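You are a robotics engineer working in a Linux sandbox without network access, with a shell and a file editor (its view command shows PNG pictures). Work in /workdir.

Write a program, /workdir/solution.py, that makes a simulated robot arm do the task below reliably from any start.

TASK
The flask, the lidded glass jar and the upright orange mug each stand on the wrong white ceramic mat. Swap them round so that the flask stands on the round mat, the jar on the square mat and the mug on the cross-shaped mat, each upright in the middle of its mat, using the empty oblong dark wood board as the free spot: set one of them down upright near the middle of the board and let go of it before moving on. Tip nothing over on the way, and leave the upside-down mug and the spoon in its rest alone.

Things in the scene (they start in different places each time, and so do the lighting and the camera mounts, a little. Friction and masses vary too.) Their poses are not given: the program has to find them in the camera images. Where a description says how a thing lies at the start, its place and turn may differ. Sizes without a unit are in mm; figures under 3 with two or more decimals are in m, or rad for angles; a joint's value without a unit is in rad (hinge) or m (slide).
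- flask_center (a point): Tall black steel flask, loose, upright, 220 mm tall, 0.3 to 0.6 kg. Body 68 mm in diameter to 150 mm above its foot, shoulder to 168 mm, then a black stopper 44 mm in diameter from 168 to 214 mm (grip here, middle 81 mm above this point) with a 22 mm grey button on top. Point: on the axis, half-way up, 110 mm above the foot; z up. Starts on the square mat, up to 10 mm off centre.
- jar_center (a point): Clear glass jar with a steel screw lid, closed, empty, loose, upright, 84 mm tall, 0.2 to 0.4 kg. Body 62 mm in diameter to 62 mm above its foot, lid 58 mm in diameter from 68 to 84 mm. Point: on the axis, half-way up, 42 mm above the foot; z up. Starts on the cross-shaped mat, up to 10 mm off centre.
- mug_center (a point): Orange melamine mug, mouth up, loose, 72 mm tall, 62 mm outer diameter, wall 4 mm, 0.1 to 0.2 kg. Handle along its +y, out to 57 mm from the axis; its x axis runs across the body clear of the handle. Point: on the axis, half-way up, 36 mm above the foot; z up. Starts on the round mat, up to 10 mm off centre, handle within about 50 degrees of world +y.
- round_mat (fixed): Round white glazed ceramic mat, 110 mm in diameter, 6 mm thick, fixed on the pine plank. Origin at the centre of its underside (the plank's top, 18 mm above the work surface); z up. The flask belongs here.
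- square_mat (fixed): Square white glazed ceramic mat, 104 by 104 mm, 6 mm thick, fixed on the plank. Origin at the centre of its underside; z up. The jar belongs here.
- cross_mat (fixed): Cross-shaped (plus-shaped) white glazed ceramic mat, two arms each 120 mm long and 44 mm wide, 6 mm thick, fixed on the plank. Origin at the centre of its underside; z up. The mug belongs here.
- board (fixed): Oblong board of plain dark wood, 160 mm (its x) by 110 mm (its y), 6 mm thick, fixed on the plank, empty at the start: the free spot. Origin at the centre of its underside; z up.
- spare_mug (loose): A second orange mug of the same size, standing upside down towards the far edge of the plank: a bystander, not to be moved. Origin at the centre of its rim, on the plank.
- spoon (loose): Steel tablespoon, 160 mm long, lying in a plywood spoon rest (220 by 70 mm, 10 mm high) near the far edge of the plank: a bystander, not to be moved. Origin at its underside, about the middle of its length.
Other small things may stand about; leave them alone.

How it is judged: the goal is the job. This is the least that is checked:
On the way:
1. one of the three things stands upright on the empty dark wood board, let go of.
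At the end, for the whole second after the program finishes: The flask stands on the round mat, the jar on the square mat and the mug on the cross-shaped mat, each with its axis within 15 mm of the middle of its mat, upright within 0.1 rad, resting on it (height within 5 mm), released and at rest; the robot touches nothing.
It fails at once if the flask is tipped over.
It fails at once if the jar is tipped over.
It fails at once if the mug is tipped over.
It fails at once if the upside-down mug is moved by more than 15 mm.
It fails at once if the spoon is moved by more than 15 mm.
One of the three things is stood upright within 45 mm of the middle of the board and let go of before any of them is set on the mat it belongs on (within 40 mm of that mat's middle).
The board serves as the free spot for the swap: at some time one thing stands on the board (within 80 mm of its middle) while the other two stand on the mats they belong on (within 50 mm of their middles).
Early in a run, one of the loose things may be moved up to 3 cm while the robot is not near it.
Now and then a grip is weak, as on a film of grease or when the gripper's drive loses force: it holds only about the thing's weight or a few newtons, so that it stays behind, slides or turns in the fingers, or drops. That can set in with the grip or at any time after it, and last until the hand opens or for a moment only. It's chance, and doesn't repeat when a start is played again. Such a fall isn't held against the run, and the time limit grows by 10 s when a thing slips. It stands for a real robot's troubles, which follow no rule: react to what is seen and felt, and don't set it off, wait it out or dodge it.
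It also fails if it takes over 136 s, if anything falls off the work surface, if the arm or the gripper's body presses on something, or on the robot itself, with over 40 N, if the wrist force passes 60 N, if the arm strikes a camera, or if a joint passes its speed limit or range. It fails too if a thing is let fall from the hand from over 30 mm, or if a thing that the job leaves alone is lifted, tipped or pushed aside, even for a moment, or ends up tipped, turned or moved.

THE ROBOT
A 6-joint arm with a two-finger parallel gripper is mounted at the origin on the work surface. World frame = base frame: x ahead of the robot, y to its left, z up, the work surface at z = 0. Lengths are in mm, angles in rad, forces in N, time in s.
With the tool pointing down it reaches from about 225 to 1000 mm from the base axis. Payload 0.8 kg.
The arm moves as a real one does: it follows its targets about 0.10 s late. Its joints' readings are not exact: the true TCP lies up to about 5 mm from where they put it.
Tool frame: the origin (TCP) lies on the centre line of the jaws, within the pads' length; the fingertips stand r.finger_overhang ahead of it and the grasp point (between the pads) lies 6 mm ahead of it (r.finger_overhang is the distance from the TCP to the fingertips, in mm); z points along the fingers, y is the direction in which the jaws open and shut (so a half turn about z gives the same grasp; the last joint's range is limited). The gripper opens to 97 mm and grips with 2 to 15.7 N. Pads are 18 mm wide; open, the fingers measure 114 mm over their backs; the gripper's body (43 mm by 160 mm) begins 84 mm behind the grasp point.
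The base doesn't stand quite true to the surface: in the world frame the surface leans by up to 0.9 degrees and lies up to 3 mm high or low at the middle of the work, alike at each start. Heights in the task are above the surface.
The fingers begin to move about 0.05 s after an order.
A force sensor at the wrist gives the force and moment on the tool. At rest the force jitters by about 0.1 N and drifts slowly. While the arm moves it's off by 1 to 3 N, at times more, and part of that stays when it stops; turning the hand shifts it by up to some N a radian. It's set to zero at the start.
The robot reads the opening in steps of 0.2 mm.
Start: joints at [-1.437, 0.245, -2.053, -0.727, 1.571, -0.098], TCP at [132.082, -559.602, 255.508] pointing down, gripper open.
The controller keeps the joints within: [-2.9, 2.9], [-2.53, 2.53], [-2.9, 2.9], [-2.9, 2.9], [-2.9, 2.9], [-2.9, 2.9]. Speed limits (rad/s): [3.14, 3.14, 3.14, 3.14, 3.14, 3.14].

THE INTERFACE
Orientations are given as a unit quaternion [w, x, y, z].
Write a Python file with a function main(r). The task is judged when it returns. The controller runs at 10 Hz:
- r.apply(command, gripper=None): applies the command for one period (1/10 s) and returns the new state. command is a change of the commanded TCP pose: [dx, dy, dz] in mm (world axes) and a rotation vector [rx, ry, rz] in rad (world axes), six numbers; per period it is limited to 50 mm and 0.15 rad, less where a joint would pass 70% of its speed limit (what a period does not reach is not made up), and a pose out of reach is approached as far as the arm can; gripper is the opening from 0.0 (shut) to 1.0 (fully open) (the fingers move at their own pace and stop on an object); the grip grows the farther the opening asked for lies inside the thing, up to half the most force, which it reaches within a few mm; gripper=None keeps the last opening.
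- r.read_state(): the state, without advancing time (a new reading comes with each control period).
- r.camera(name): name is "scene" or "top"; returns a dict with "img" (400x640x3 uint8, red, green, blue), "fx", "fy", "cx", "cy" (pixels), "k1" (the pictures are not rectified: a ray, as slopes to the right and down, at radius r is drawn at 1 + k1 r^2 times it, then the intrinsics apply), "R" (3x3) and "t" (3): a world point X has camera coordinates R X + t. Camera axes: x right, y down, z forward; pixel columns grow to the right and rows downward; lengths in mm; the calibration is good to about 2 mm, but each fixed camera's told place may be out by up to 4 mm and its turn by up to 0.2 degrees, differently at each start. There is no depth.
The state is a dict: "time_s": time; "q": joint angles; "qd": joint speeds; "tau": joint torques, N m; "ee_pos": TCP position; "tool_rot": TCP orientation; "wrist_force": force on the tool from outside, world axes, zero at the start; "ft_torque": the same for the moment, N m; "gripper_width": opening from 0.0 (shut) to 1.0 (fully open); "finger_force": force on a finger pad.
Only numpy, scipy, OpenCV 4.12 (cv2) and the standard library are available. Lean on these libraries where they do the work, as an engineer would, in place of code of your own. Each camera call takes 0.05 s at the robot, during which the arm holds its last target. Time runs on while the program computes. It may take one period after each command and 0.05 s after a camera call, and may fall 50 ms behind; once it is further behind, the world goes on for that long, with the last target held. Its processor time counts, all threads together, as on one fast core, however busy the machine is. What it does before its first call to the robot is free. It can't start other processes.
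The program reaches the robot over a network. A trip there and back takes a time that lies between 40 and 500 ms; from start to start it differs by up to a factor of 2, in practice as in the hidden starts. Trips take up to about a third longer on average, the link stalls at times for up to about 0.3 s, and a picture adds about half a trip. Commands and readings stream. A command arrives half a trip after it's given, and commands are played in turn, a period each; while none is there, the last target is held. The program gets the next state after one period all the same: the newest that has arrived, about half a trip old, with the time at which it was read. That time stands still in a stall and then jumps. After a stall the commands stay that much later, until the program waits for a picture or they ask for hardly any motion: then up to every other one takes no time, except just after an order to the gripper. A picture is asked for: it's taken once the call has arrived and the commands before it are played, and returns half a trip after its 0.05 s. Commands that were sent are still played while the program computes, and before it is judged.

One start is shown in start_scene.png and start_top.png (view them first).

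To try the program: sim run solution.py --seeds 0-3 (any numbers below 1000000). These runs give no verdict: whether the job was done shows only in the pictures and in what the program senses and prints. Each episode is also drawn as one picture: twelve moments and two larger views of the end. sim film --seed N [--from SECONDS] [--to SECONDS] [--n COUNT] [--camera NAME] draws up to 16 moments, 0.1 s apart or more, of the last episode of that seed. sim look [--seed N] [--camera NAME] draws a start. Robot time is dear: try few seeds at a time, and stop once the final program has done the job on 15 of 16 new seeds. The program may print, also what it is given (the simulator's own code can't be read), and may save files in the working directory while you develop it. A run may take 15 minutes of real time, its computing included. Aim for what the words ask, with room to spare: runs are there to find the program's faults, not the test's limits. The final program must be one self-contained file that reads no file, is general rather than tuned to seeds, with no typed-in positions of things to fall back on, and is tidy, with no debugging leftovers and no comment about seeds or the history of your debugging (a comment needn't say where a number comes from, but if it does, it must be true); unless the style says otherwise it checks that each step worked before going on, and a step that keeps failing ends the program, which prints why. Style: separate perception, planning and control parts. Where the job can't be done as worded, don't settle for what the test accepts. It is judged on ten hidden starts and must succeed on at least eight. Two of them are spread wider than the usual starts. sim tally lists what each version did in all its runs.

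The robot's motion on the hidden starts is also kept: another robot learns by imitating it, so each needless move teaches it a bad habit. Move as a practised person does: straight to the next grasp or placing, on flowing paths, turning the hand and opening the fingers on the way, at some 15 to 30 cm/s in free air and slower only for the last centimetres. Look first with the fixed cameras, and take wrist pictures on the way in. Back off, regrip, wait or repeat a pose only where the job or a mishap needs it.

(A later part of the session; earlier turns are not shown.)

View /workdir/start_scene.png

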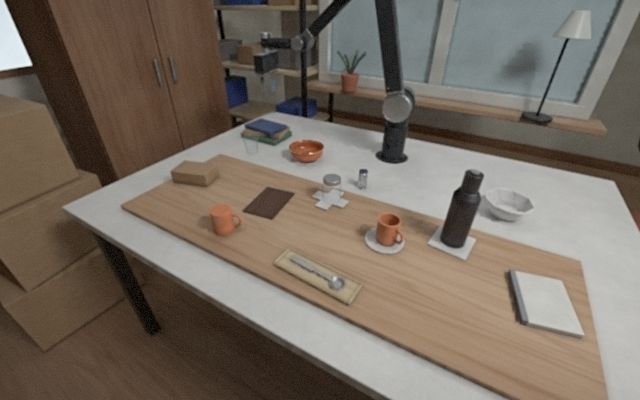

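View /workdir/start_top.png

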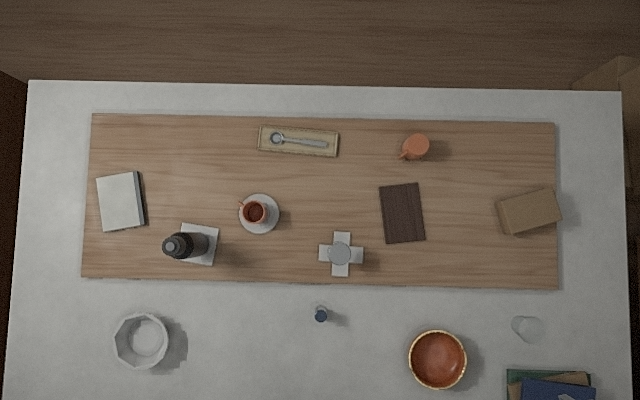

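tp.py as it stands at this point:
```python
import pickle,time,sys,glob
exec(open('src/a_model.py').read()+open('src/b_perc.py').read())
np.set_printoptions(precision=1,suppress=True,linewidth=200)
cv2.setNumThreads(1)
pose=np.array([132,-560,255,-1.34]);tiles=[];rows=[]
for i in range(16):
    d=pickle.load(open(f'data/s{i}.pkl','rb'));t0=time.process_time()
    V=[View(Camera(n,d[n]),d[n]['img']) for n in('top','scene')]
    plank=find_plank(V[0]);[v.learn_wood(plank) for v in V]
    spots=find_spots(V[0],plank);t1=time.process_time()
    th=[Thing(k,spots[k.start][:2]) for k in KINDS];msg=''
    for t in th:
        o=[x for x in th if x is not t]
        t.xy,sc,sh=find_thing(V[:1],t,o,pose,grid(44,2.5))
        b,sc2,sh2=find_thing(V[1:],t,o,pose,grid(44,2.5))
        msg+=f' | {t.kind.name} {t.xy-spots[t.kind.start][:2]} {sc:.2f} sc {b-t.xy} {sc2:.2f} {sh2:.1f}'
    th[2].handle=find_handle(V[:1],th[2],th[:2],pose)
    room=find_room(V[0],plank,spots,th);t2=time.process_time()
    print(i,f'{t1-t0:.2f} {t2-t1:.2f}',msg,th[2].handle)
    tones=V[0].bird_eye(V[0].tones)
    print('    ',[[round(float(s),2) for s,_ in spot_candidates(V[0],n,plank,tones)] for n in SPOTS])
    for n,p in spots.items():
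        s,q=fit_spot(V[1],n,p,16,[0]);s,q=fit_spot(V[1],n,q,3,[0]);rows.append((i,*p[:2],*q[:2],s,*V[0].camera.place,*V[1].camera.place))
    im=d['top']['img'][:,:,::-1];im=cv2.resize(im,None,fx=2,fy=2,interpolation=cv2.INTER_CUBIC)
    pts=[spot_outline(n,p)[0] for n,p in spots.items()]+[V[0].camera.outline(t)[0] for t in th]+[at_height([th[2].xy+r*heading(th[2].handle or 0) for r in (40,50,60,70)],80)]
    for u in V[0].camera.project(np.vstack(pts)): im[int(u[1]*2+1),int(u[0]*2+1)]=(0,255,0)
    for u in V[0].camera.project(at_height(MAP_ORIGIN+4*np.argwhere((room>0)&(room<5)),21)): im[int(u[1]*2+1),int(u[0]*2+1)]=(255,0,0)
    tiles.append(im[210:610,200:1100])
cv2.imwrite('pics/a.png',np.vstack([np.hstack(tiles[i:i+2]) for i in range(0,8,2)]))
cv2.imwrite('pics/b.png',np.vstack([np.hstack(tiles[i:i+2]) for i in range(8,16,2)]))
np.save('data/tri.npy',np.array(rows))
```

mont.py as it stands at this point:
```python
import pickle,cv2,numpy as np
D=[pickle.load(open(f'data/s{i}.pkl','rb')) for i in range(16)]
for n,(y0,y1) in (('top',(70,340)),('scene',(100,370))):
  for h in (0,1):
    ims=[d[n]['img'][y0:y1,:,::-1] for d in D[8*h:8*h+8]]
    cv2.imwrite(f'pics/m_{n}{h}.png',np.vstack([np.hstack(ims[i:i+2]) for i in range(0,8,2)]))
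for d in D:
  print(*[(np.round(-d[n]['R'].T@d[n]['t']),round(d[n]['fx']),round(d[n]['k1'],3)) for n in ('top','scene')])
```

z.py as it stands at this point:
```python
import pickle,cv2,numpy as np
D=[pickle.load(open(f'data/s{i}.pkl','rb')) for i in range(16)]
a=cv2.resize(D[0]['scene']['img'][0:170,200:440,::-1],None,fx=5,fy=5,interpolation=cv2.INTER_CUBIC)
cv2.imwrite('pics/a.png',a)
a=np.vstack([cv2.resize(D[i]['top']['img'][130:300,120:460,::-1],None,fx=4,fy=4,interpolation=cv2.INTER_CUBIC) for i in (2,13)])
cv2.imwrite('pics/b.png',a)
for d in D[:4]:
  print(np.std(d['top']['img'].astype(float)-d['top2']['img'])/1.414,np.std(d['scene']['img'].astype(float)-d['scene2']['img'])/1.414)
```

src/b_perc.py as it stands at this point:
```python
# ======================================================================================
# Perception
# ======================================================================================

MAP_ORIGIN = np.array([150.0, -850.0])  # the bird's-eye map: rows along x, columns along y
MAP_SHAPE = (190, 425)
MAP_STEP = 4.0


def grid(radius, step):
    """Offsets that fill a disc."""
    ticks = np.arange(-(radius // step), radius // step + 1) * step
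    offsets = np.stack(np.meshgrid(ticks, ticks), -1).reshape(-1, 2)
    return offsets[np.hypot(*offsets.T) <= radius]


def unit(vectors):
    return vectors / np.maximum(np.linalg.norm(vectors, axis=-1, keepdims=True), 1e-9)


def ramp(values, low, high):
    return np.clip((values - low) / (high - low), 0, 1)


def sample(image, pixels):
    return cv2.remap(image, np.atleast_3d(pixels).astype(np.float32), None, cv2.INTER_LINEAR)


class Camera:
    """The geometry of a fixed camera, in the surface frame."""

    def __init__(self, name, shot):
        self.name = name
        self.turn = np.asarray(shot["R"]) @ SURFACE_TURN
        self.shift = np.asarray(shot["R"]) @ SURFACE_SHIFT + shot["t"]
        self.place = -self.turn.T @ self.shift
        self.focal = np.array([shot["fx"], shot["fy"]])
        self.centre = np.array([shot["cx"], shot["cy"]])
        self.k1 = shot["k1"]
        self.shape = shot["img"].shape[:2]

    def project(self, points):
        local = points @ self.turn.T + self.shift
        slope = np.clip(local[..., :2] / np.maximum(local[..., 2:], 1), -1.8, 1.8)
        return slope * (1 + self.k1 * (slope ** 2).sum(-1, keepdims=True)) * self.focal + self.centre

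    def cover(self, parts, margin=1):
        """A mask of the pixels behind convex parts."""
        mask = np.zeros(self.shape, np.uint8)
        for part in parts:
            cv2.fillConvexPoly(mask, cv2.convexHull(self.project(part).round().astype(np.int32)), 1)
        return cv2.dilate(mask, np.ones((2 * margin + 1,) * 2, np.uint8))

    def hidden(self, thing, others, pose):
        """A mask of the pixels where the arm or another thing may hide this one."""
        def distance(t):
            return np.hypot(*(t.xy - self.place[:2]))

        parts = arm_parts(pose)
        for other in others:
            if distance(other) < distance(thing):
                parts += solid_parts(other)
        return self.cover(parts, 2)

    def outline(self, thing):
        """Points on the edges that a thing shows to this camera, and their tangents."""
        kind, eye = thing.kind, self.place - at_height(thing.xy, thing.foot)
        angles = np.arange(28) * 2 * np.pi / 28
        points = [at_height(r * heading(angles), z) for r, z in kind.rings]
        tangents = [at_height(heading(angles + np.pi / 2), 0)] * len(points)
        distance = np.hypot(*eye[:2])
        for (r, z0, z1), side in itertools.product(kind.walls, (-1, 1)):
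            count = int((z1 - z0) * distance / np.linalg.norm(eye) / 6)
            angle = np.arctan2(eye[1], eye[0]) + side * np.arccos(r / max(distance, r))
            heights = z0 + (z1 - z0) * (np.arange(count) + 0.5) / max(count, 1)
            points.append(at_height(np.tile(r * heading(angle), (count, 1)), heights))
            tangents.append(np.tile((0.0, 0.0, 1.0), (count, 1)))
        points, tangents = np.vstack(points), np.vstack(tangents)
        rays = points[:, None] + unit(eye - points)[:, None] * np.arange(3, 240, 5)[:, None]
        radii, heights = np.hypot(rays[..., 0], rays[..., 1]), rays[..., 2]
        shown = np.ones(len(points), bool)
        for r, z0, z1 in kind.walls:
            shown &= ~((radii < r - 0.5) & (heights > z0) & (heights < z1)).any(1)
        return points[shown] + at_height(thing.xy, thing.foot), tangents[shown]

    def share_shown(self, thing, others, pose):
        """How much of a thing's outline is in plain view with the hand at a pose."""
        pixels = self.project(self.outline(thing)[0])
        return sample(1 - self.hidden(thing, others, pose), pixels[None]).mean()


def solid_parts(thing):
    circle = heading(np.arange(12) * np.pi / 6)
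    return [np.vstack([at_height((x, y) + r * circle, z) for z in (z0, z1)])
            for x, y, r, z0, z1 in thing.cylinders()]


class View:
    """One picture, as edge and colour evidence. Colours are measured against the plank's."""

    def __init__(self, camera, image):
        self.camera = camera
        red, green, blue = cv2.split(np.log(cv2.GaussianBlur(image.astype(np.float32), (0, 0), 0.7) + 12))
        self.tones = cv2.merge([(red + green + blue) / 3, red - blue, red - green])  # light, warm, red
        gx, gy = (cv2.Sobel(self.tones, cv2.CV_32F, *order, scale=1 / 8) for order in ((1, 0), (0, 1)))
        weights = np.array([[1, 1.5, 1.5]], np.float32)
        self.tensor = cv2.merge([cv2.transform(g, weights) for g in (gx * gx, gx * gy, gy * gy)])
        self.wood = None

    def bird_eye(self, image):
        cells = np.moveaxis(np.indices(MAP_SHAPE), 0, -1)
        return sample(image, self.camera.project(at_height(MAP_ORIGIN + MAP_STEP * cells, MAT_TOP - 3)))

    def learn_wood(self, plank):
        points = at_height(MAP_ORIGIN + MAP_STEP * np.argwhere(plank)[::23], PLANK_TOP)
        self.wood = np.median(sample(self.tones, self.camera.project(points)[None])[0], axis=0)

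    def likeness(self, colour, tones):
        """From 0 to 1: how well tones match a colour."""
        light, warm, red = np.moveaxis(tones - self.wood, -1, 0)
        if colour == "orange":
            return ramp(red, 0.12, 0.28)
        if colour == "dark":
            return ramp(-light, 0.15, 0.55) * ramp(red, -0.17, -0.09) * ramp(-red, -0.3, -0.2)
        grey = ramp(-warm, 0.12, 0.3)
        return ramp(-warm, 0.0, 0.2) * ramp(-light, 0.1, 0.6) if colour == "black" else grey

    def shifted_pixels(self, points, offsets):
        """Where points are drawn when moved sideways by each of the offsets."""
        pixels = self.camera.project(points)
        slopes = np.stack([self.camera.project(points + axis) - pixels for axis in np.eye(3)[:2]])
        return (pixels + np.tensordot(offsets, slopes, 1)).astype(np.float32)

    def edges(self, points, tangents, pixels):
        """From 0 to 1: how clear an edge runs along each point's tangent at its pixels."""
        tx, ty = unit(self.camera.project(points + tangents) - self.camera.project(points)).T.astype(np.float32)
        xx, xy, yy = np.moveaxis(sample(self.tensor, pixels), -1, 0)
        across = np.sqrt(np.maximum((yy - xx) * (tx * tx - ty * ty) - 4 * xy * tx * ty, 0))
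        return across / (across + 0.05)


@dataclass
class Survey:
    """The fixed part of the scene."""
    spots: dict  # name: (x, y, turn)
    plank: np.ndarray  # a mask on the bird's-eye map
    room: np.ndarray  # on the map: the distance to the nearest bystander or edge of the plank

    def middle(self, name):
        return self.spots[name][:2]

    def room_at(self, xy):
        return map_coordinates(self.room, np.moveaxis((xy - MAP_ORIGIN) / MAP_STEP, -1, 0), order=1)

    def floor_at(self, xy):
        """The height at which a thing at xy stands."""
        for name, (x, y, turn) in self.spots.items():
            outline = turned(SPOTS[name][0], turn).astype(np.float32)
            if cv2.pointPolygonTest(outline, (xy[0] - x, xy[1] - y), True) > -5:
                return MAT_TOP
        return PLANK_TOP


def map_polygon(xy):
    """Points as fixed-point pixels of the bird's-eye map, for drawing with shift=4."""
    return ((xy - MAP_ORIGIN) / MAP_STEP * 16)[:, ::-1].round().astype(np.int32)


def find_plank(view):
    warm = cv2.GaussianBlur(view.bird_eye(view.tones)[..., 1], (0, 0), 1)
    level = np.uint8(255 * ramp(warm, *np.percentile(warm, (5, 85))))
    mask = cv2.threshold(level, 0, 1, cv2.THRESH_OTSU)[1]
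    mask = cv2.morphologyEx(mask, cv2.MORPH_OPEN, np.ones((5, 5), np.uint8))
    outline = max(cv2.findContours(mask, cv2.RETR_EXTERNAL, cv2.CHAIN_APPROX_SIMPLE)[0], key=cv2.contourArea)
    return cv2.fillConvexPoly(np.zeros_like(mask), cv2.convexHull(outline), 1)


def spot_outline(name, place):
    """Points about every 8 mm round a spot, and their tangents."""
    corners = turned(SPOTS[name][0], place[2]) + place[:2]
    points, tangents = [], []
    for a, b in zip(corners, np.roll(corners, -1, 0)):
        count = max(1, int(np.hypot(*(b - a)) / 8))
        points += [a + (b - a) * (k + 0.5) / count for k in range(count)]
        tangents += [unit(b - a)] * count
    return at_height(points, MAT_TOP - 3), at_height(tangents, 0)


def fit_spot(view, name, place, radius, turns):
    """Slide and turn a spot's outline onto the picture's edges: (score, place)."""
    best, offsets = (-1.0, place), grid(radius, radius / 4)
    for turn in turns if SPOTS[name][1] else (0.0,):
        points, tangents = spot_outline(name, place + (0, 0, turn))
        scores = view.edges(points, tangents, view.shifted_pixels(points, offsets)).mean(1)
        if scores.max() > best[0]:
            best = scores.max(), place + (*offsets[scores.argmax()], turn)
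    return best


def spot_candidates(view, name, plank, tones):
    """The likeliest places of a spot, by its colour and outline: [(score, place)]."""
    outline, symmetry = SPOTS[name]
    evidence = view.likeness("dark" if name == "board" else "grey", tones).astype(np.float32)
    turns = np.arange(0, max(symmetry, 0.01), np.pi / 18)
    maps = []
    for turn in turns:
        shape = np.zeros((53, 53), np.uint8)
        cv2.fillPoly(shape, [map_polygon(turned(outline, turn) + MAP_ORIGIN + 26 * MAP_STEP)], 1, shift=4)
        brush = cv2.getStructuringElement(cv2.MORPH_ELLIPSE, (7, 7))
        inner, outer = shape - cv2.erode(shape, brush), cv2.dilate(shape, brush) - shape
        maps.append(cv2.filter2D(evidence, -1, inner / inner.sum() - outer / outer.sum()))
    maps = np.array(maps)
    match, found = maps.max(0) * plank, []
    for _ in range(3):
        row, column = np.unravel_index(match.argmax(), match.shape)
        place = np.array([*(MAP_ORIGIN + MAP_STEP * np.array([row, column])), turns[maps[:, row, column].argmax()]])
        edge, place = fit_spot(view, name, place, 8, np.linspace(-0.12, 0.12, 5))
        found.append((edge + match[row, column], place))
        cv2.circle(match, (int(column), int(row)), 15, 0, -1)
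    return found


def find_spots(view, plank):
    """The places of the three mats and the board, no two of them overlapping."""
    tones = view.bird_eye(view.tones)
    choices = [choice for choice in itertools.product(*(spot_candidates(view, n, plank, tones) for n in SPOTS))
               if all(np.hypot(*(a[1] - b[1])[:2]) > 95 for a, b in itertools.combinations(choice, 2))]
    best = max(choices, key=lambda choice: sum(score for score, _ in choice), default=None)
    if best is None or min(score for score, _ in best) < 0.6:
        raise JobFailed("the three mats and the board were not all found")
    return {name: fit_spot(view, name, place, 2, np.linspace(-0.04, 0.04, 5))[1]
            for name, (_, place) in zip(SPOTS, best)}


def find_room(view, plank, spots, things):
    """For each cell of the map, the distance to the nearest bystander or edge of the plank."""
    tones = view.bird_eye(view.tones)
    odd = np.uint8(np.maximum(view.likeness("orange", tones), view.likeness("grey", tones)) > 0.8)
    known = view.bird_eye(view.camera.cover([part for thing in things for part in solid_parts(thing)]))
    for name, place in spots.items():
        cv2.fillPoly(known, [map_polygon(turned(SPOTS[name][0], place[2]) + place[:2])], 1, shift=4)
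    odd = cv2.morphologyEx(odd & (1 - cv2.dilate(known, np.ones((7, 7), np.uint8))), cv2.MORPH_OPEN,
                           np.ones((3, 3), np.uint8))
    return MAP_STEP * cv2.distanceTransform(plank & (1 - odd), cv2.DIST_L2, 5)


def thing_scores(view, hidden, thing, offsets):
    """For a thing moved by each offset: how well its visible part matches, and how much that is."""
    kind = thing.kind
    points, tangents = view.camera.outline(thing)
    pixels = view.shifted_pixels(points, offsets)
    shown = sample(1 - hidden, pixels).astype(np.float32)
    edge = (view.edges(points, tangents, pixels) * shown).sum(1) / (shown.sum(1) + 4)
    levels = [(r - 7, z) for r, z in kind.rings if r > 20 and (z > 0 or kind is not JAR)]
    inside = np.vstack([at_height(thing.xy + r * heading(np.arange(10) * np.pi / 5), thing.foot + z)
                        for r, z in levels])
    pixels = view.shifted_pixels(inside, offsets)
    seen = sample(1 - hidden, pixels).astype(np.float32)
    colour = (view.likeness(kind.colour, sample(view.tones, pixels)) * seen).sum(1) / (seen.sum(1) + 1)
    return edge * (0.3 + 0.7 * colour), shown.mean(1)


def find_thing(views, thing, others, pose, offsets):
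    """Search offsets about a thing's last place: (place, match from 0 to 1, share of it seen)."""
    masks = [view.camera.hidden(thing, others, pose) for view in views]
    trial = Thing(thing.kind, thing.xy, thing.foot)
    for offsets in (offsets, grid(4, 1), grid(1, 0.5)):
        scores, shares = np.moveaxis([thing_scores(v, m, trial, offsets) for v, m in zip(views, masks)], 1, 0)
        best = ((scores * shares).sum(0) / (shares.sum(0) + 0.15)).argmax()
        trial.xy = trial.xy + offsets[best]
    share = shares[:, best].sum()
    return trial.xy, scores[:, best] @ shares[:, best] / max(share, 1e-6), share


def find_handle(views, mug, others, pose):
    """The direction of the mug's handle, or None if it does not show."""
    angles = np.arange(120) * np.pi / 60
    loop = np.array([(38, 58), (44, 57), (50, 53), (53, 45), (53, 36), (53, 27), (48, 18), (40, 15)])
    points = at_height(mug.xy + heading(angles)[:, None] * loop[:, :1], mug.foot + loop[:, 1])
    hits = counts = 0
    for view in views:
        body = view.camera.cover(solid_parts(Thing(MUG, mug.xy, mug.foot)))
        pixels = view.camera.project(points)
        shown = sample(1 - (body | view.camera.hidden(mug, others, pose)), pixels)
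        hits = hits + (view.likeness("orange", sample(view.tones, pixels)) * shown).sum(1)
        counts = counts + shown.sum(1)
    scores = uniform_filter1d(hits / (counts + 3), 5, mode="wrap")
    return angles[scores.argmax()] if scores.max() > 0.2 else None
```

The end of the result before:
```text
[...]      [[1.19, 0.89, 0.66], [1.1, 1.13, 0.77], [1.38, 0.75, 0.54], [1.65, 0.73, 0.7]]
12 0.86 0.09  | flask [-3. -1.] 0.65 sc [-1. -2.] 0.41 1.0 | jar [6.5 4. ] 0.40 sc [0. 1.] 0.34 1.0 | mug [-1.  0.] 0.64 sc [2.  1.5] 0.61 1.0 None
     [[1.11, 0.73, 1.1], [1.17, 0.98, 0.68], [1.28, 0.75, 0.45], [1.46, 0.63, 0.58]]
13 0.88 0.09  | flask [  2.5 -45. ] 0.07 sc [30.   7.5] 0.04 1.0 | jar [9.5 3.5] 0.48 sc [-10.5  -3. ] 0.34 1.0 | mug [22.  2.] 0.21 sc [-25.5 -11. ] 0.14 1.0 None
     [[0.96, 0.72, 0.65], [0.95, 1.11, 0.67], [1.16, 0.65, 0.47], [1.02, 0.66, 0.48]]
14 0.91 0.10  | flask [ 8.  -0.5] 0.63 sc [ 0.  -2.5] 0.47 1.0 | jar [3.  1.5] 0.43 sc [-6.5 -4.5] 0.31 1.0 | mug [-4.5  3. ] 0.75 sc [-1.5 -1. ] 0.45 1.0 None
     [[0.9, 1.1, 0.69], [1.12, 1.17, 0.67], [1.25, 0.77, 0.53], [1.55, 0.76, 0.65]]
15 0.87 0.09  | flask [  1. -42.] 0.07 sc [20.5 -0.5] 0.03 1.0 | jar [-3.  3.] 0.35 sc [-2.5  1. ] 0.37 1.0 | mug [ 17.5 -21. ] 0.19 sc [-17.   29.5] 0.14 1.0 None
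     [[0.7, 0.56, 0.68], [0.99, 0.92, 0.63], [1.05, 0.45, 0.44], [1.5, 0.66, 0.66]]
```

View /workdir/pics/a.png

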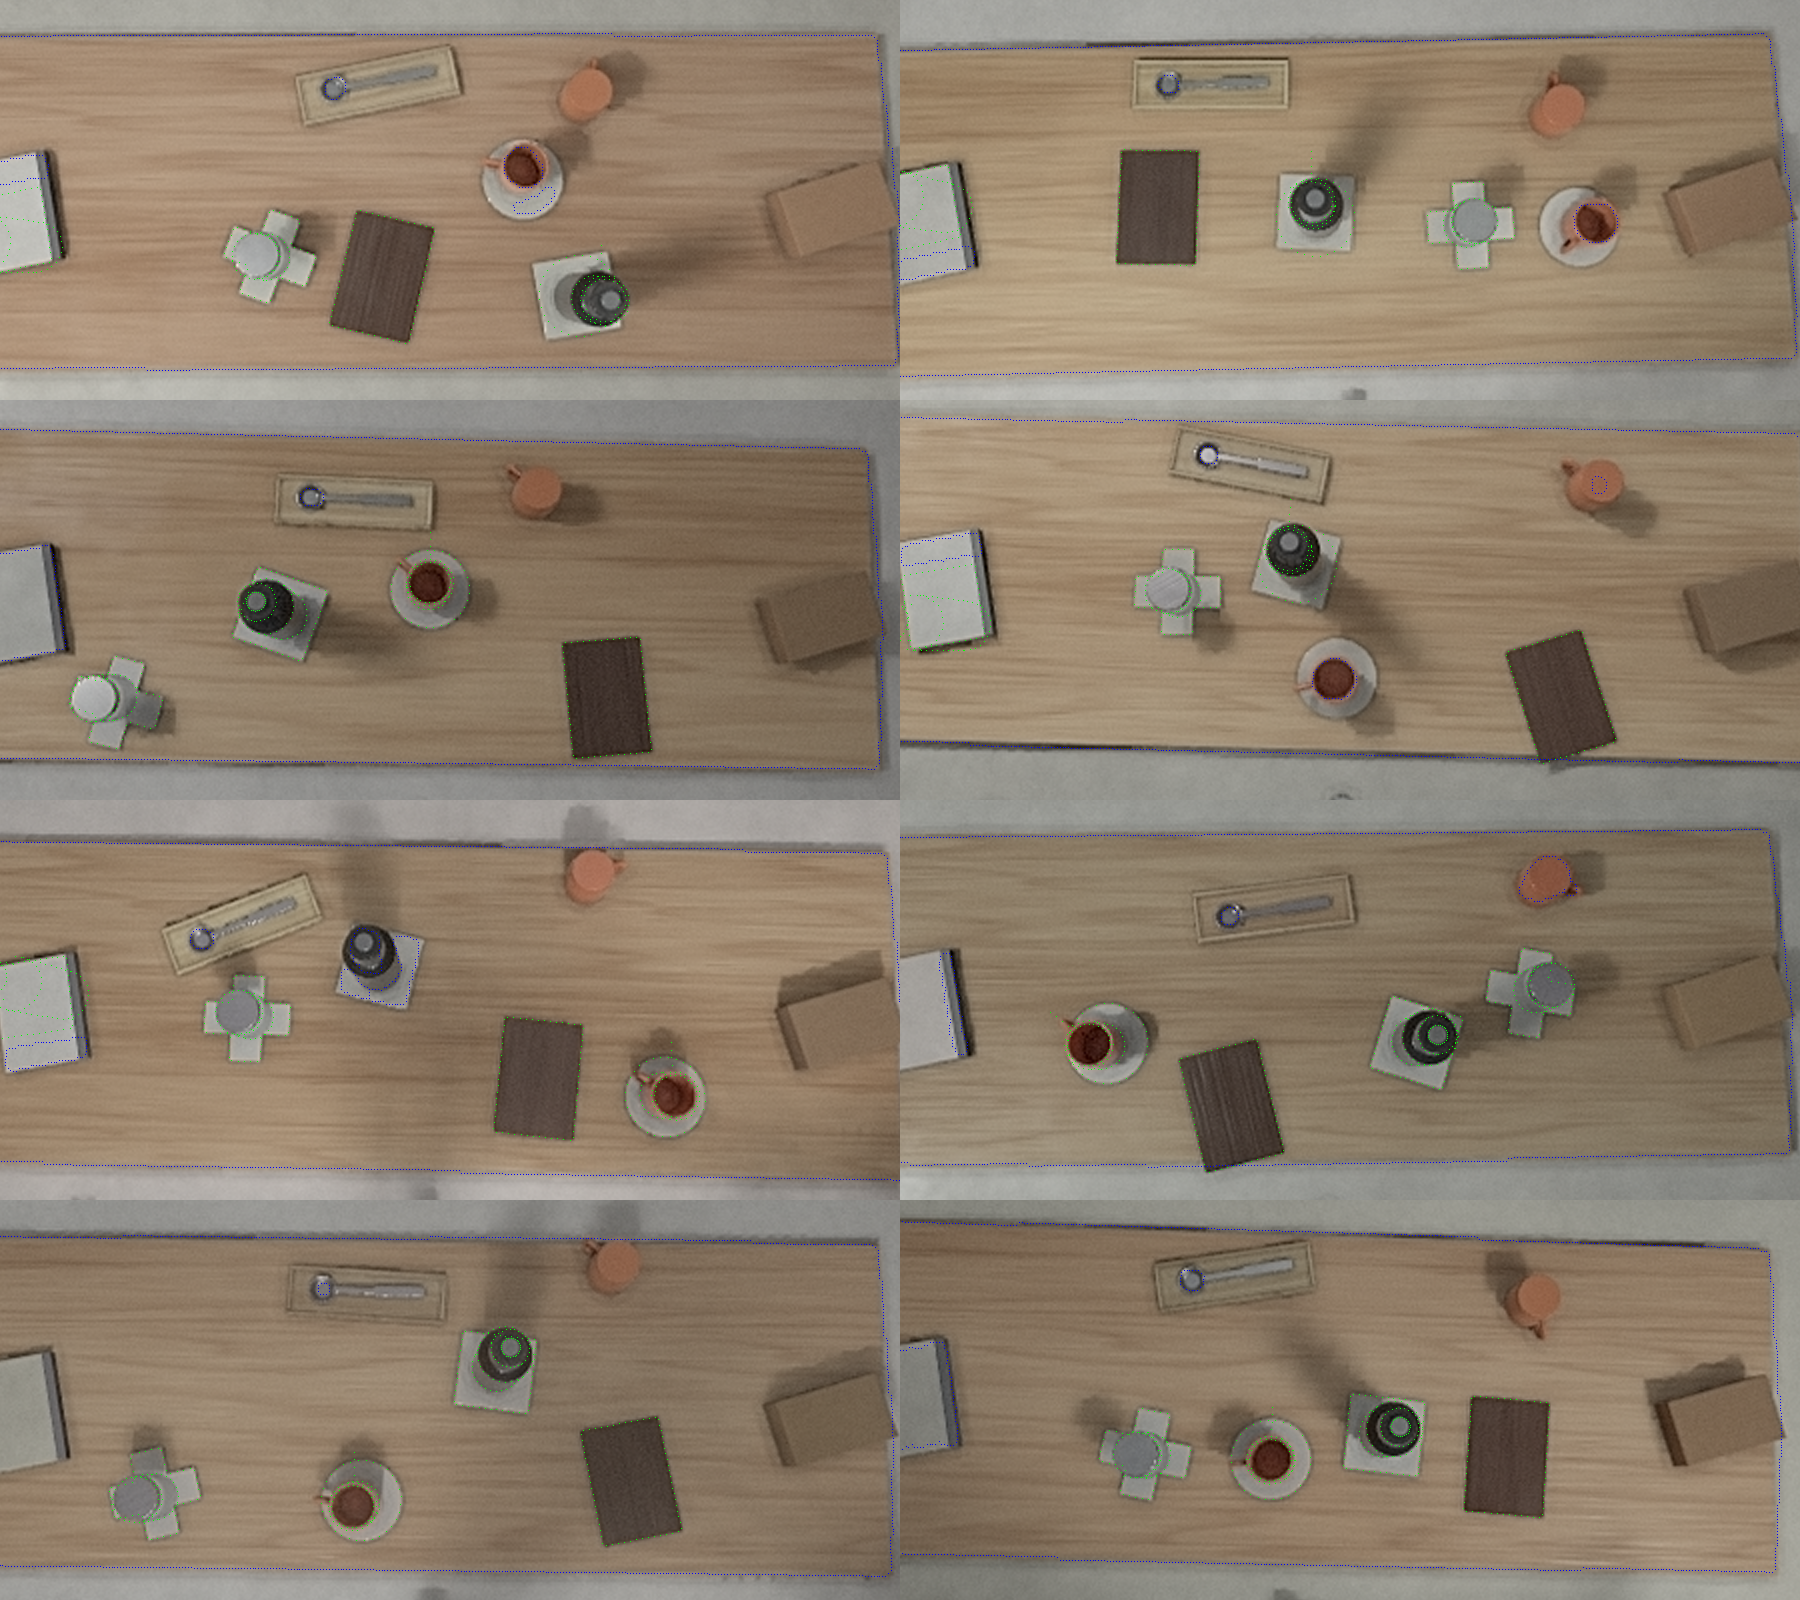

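```bash
cd /workdir; cat > col.py <<'E'
import pickle,time,cProfile,pstats
exec(open('src/a_model.py').read()+open('src/b_perc.py').read())
cv2.setNumThreads(1)
T=[]
for i in (0,1,4,6,13,15):
    d=pickle.load(open(f'data/s{i}.pkl','rb'))
    V=[View(Camera(n,d[n]),d[n]['img']) for n in('top','scene')]
    plank=find_plank(V[0]);[v.learn_wood(plank) for v in V];print(V[0].wood,V[1].wood)
    t=V[0].tones[110:310,70:570]-V[0].wood
    T.append(np.hstack([ramp(t[...,0],-1,1),ramp(t[...,1],-.6,.6),ramp(t[...,2],-.4,.4)]))
    m=V[0].tones[...,2]-V[0].wood[2]
cv2.imwrite('pics/a.png',np.uint8(255*np.vstack(T)))
cProfile.run('find_spots(V[0],plank)','p.out');pstats.Stats('p.out').sort_stats('tottime').print_stats(6)
E
python3 col.py
```

View /workdir/pics/a.png

```text
[4.972784   0.32777062 0.15786108] [4.9623165  0.2944696  0.14910093]
[4.983657   0.32231504 0.1273722 ] [5.0086613  0.293652   0.13100937]
[4.9125266  0.3354257  0.14852214] [4.9339085  0.30769825 0.15012819]
[4.8555326  0.3022827  0.13529271] [4.9344015  0.28894964 0.14397275]
[4.8505754  0.29722616 0.12480842] [4.9629984  0.31456158 0.13318023]
[4.9239674  0.28256556 0.11484186] [4.9518323  0.2957253  0.13134342]
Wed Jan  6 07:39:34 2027    p.out

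         20066 function calls in 0.875 seconds

   Ordered by: internal time
   List reduced from 122 to 6 due to restriction <6>

   ncalls  tottime  percall  cumtime  percall filename:lineno(function)
       37    0.761    0.021    0.761    0.021 {filter2D}
       64    0.020    0.000    0.036    0.001 <string>:322(spot_outline)
      321    0.013    0.000    0.019    0.000 <string>:186(project)
     1158    0.008    0.000    0.008    0.000 {method 'reduce' of 'numpy.ufunc' objects}
        4    0.005    0.001    0.845    0.211 <string>:344(spot_candidates)
       65    0.005    0.000    0.005    0.000 {remap}
```

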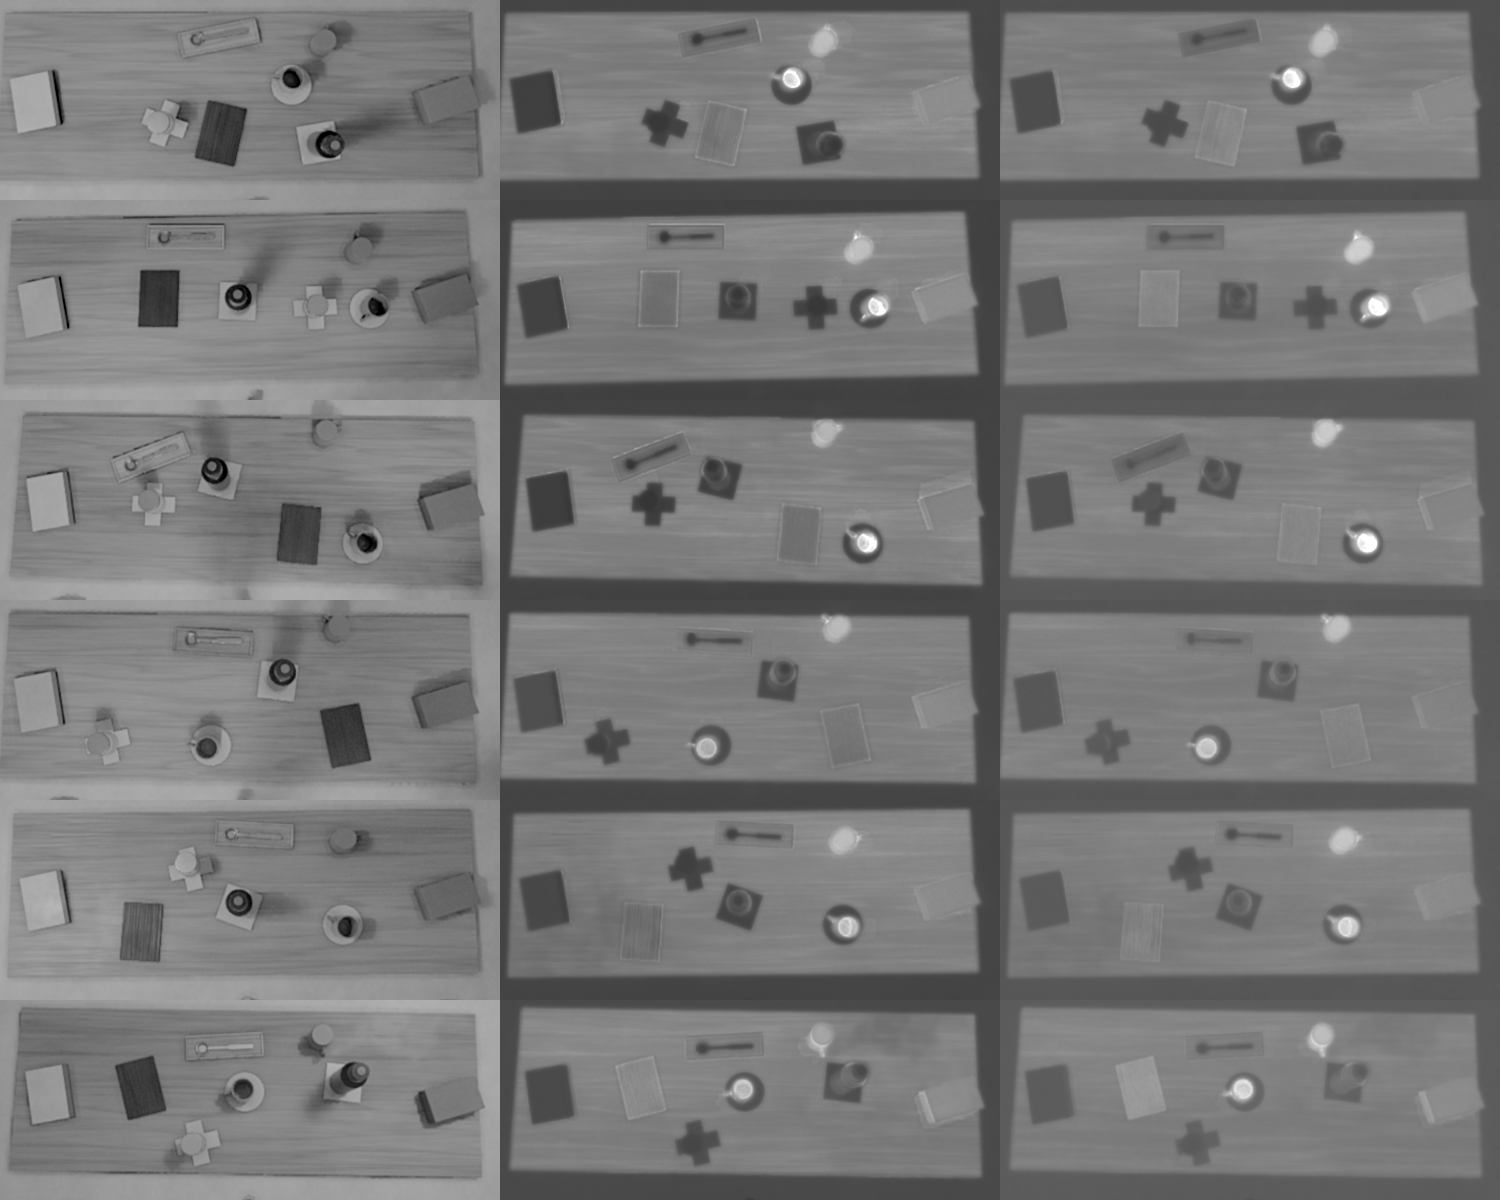

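```bash
cd /workdir; python3 - <<'E'
s=open('src/b_perc.py').read()
s=s.replace('ramp(red, 0.12, 0.28)','ramp(red, 0.06, 0.14)').replace('''ramp(-light, 0.15, 0.55) * ramp(red, -0.17, -0.09) * ramp(-red, -0.3, -0.2)
        grey = ramp(-warm, 0.12, 0.3)
        return ramp(-warm, 0.0, 0.2) * ramp(-light, 0.1, 0.6) if colour == "black" else grey
''','''ramp(-light, 0.1, 0.45) * ramp(red, -0.08, -0.03)
        if colour == "black":
            return ramp(-light, 0.1, 0.6) * ramp(-warm, 0.0, 0.12)
        return ramp(-warm, 0.08, 0.2)
''')
s=s.replace('''"grey", tones).astype(np.float32)
''','''"grey", tones).astype(np.float32)
    evidence = np.pad(evidence, 26)
''')
s=s.replace('''        maps.append(cv2.filter2D(evidence, -1, inner / inner.sum() - outer / outer.sum()))''','''        maps.append(cv2.matchTemplate(evidence, np.float32(inner / inner.sum() - outer / outer.sum()), cv2.TM_CCORR))''')
s=s.replace('''        found.append((edge + match[row, column], place))
''','''        found.append((edge + match[row, column] + occupant_match(view, name, place), place))
''')
s=s.replace('''def spot_candidates(''','''def occupant_match(view, name, place):
    """From 0 to 1: how much the colour over a mat is that of the thing that starts on it."""
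    for kind in KINDS:
        if kind.start == name:
            pixels = view.camera.project(at_height(place[:2] + grid(30, 6), MAT_TOP + 0.7 * kind.height))
            return view.likeness(kind.colour, sample(view.tones, pixels[None])).mean()
    return 0.0


def spot_candidates(''')
open('src/b_perc.py','w').write(s)
E
python3 tp.py
```

View /workdir/pics/b.png

```text
0 0.20 0.10  | flask [-0.5 -0.5] 0.61 sc [-23.5 -14.5] 0.53 1.0 | jar [-1.5  3.5] 0.45 sc [-15.   -6.5] 0.37 1.0 | mug [11.  1.] 0.65 sc [-16.   -4.5] 0.64 1.0 1.413716694115407
     [[1.93, 1.12, 0.78], [2.21, 1.01, 0.77], [2.58, 1.75, 1.25], [1.62, 0.68, 0.73]]
1 0.33 0.10  | flask [ 0.5 -2. ] 0.67 sc [ 4.5 -5.5] 0.58 1.0 | jar [0.  7.5] 0.44 sc [ 8.5 -2.5] 0.33 1.0 | mug [ 4.5 -5. ] 0.66 sc [ 0. -6.] 0.65 1.0 None
     [[2.15, 1.11, 0.68], [2.21, 1.12, 0.75], [2.49, 1.81, 1.54], [1.61, 0.83, 0.72]]
2 0.24 0.10  | flask [-1.5 -4. ] 0.67 sc [-6.5  0.5] 0.59 1.0 | jar [6. 2.] 0.56 sc [-4.5 -0.5] 0.39 1.0 | mug [1.5 1. ] 0.74 sc [-10.    3.5] 0.69 1.0 0.9948376736367678
     [[2.33, 1.21, 0.75], [2.26, 1.06, 0.87], [2.37, 1.77, 1.57], [1.58, 0.72, 0.69]]
3 0.23 0.10  | flask [ 4.  -1.5] 0.63 sc [-1.  0.] 0.54 1.0 | jar [-4.5 -2. ] 0.44 sc [0. 1.] 0.43 1.0 | mug [-0.5  3. ] 0.76 sc [-6.  1.] 0.36 0.1 None
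     [[2.21, 1.12, 0.73], [2.17, 1.14, 0.94], [2.49, 1.59, 1.55], [1.62, 0.77, 0.73]]
4 0.18 0.09  | flask [-2.5  2. ] 0.67 sc [-3.5  1. ] 0.48 1.0 | jar [ 2. -7.] 0.46 sc [-6.5  1.5] 0.50 1.0 | mug [2.5 4. ] 0.66 sc [-3.5 -2.5] 0.57 1.0 0.9948376736367678
     [[2.32, 1.13, 0.8], [2.19, 1.13, 0.92], [2.51, 1.85, 1.58], [1.46, 0.72, 0.73]]
5 0.20 0.10  | flask [2.5 0.5] 0.66 sc [-1.5 -6.5] 0.52 1.0 | jar [ 3. -7.] 0.47 sc [ 2. -1.] 0.28 1.0 | mug [-1.5  7.5] 0.68 sc [-7.5 -5. ] 0.72 1.0 0.9424777960769379
     [[2.18, 0.84, 1.09], [2.16, 1.09, 0.97], [2.4, 1.79, 1.5], [1.57, 0.67, 0.67]]
6 0.21 0.09  | flask [ 7.  -1.5] 0.57 sc [2.  1.5] 0.51 1.0 | jar [-5. -4.] 0.41 sc [3.5 3. ] 0.38 1.0 | mug [-4.5  5.5] 0.68 sc [3. 0.] 0.56 1.0 None
     [[1.99, 1.05, 0.76], [1.98, 1.13, 0.79], [2.33, 1.59, 1.57], [1.59, 0.7, 0.74]]
7 0.22 0.12  | flask [4.  0.5] 0.67 sc [0.  2.5] 0.53 1.0 | jar [-1.5 -4. ] 0.42 sc [1. 1.] 0.35 1.0 | mug [ 3.  -2.5] 0.75 sc [2.  2.5] 0.58 1.0 None
     [[2.33, 1.14, 0.76], [2.22, 1.01, 0.79], [2.51, 1.67, 1.34], [1.62, 0.77, 0.69]]
8 0.22 0.09  | flask [2. 8.] 0.72 sc [-7.5 -1. ] 0.55 1.0 | jar [ 1.5 -3.5] 0.48 sc [-9.5 -5. ] 0.28 1.0 | mug [3.  6.5] 0.64 sc [-9.5  2.5] 0.63 1.0 1.4660765716752369
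     [[2.08, 1.2, 0.77], [2.33, 0.9, 1.12], [2.42, 1.75, 1.29], [1.66, 0.79, 0.69]]
9 0.18 0.09  | flask [-1.5  4.5] 0.62 sc [-8.5 -4. ] 0.53 1.0 | jar [9.5 4.5] 0.57 sc [-8.5 -2. ] 0.39 1.0 | mug [ 6.  -1.5] 0.66 sc [-11.    2.5] 0.65 1.0 None
     [[2.1, 1.16, 0.78], [2.28, 1.07, 0.88], [2.41, 1.78, 1.57], [1.69, 0.73, 0.67]]
10 0.20 0.09  | flask [-3.  1.] 0.58 sc [0. 4.] 0.52 1.0 | jar [-3.   6.5] 0.49 sc [-4. -1.] 0.35 1.0 | mug [-2.   0.5] 0.72 sc [-1.  2.] 0.57 1.0 None
     [[2.32, 1.05, 0.75], [1.98, 1.1, 1.0], [2.48, 1.42, 1.5], [1.53, 0.97, 0.69]]
11 0.20 0.09  | flask [-2.5 -0.5] 0.62 sc [ 1.  -1.5] 0.56 1.0 | jar [ 2. -2.] 0.42 sc [-6. -6.] 0.42 1.0 | mug [-1.5  6. ] 0.77 sc [-1.  -3.5] 0.70 1.0 0.8377580409572781
     [[2.28, 0.96, 0.66], [2.0, 1.14, 1.0], [2.57, 1.59, 0.72], [1.57, 0.74, 0.71]]
12 0.17 0.09  | flask [-3. -1.] 0.67 sc [-1.  -2.5] 0.44 1.0 | jar [6.5 4. ] 0.41 sc [0.5 0.5] 0.43 1.0 | mug [2.5 0.5] 0.68 sc [-5. -1.] 0.68 1.0 1.2042771838760873
     [[2.31, 1.2, 0.8], [2.22, 0.86, 1.15], [2.49, 1.7, 1.3], [1.47, 0.58, 0.56]]
13 0.20 0.09  | flask [ 5. -1.] 0.70 sc [-7.5 -2. ] 0.62 1.0 | jar [9.5 4. ] 0.50 sc [-11.   -4.5] 0.41 1.0 | mug [-5.  1.] 0.66 sc [-11.   -3.5] 0.62 1.0 None
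     [[2.17, 1.15, 0.82], [2.18, 1.06, 0.86], [2.4, 1.71, 1.57], [1.17, 0.75, 0.67]]
14 0.18 0.09  | flask [ 8.5 -0.5] 0.66 sc [-1. -3.] 0.51 1.0 | jar [3.5 1. ] 0.45 sc [-6.5 -4. ] 0.39 1.0 | mug [-5.   2.5] 0.76 sc [-3.5 -1.5] 0.60 1.0 1.413716694115407
     [[2.3, 1.0, 0.77], [2.2, 1.14, 0.99], [2.48, 1.78, 1.58], [1.58, 0.77, 0.68]]
15 0.18 0.09  | flask [3.  7.5] 0.45 sc [-1.5 -0.5] 0.51 1.0 | jar [-3.  3.] 0.42 sc [1.5 1. ] 0.40 1.0 | mug [1.  4.5] 0.71 sc [-3.  -3.5] 0.72 1.0 1.832595714594046
     [[2.1, 0.75, 0.87], [1.66, 1.13, 0.71], [2.38, 1.03, 1.51], [1.53, 0.67, 0.66]]
```

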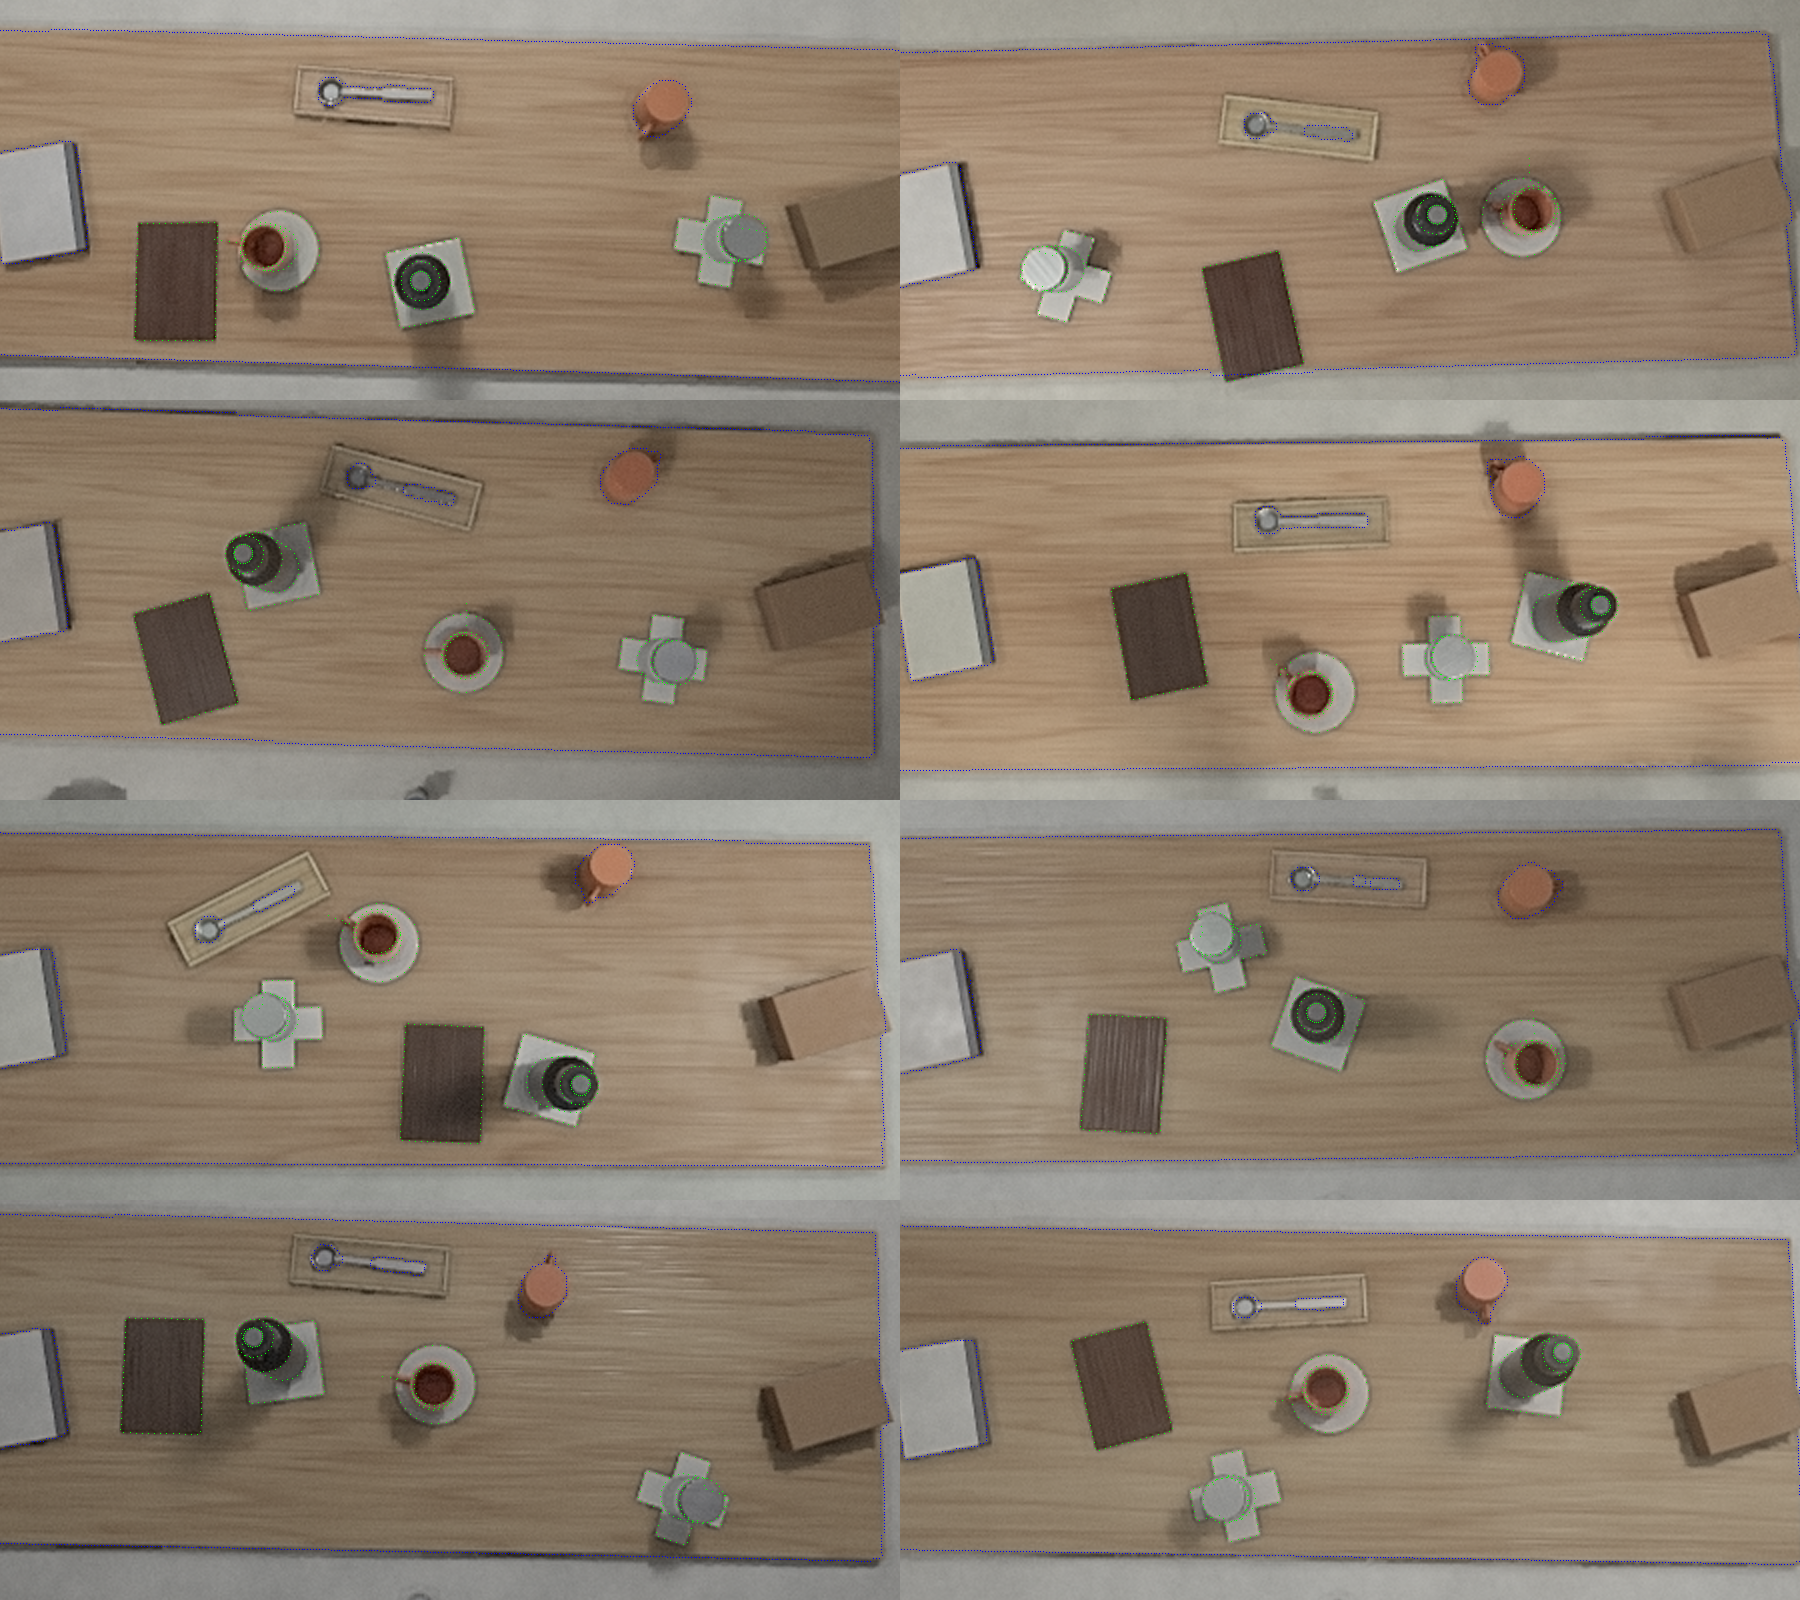

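```bash
cd /workdir; cat > plane.py <<'E'
import numpy as np
R=np.load('data/tri.npy');P=[]
for r in R:
    a=np.r_[r[1:3],21];b=np.r_[r[3:5],21];A=r[6:9];B=r[9:12]
    u,v=a-A,b-B;t=np.linalg.lstsq(np.c_[u,-v],B-A,rcond=None)[0]
    P.append([*(A+t[0]*u+B+t[1]*v)/2,*(A+t[0]*u-B-t[1]*v)[:2],r[5]])
P=np.array(P);k=P[:,5]>0.35
for it in range(3):
    M=np.c_[P[:,0]-500,P[:,1],np.ones(len(P))];x=np.linalg.lstsq(M[k],P[k,2]-21,rcond=None)[0];e=M@x-P[:,2]+21;k=(abs(e)<7)&(P[:,5]>.35)
print(x,e[k].std(),k.sum(),P[k,3:5].mean(0),P[k,3:5].std(0),np.sqrt(np.diag(np.linalg.inv(M[k].T@M[k])))*e[k].std());print(e.reshape(-1,4).round(1),P[:,5].reshape(-1,4).round(2).T)
print(P[:,:2].min(0),P[:,:2].max(0))
E
python3 plane.py
```

```text
[-4.19876806e-03 -2.06812381e-03  3.33446297e+00] 2.952958077724076 59 [ 0.00429763 -0.00554295] [1.47328559 2.83791859] [0.00615966 0.00169344 0.53401626]
[[ -8.7  -6.9 -11.1  -7.8]
 [  3.9   2.2   2.5   6.5]
 [ -3.1  -3.   -6.3   2.4]
 [ -5.5   0.9   0.    1.4]
 [ -1.8  -2.4  -4.1   1.9]
 [ -4.   -0.1  -2.    0.1]
 [  0.7   1.7   0.9   2.4]
 [  3.9   1.4   0.8   5.2]
 [  0.2  -0.8  -2.6   2.2]
 [ -3.1  -6.   -9.1  -3.2]
 [ -0.9   0.7   2.    3. ]
 [  1.6  -0.6  -1.6   4. ]
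 [  0.6   3.2   1.    4.4]
 [ -3.9  -5.   -4.7  -1.6]
 [  0.    0.1  -0.9   3.6]
 [ -0.3   2.1  -1.5   2.9]] [[0.55 0.49 0.58 0.31 0.51 0.55 0.45 0.46 0.52 0.53 0.46 0.55 0.66 0.51
  0.51 0.55]
 [0.51 0.53 0.56 0.51 0.55 0.51 0.49 0.45 0.59 0.55 0.52 0.5  0.5  0.49
  0.57 0.39]
 [0.62 0.57 0.61 0.65 0.69 0.61 0.56 0.64 0.58 0.64 0.54 0.62 0.67 0.62
  0.49 0.65]
 [0.74 0.77 0.82 0.82 0.68 0.83 0.52 0.74 0.77 0.83 0.74 0.75 0.73 0.79
  0.73 0.81]]
[ 466.56290292 -389.97585061] [699.0490729  406.33668988]
```

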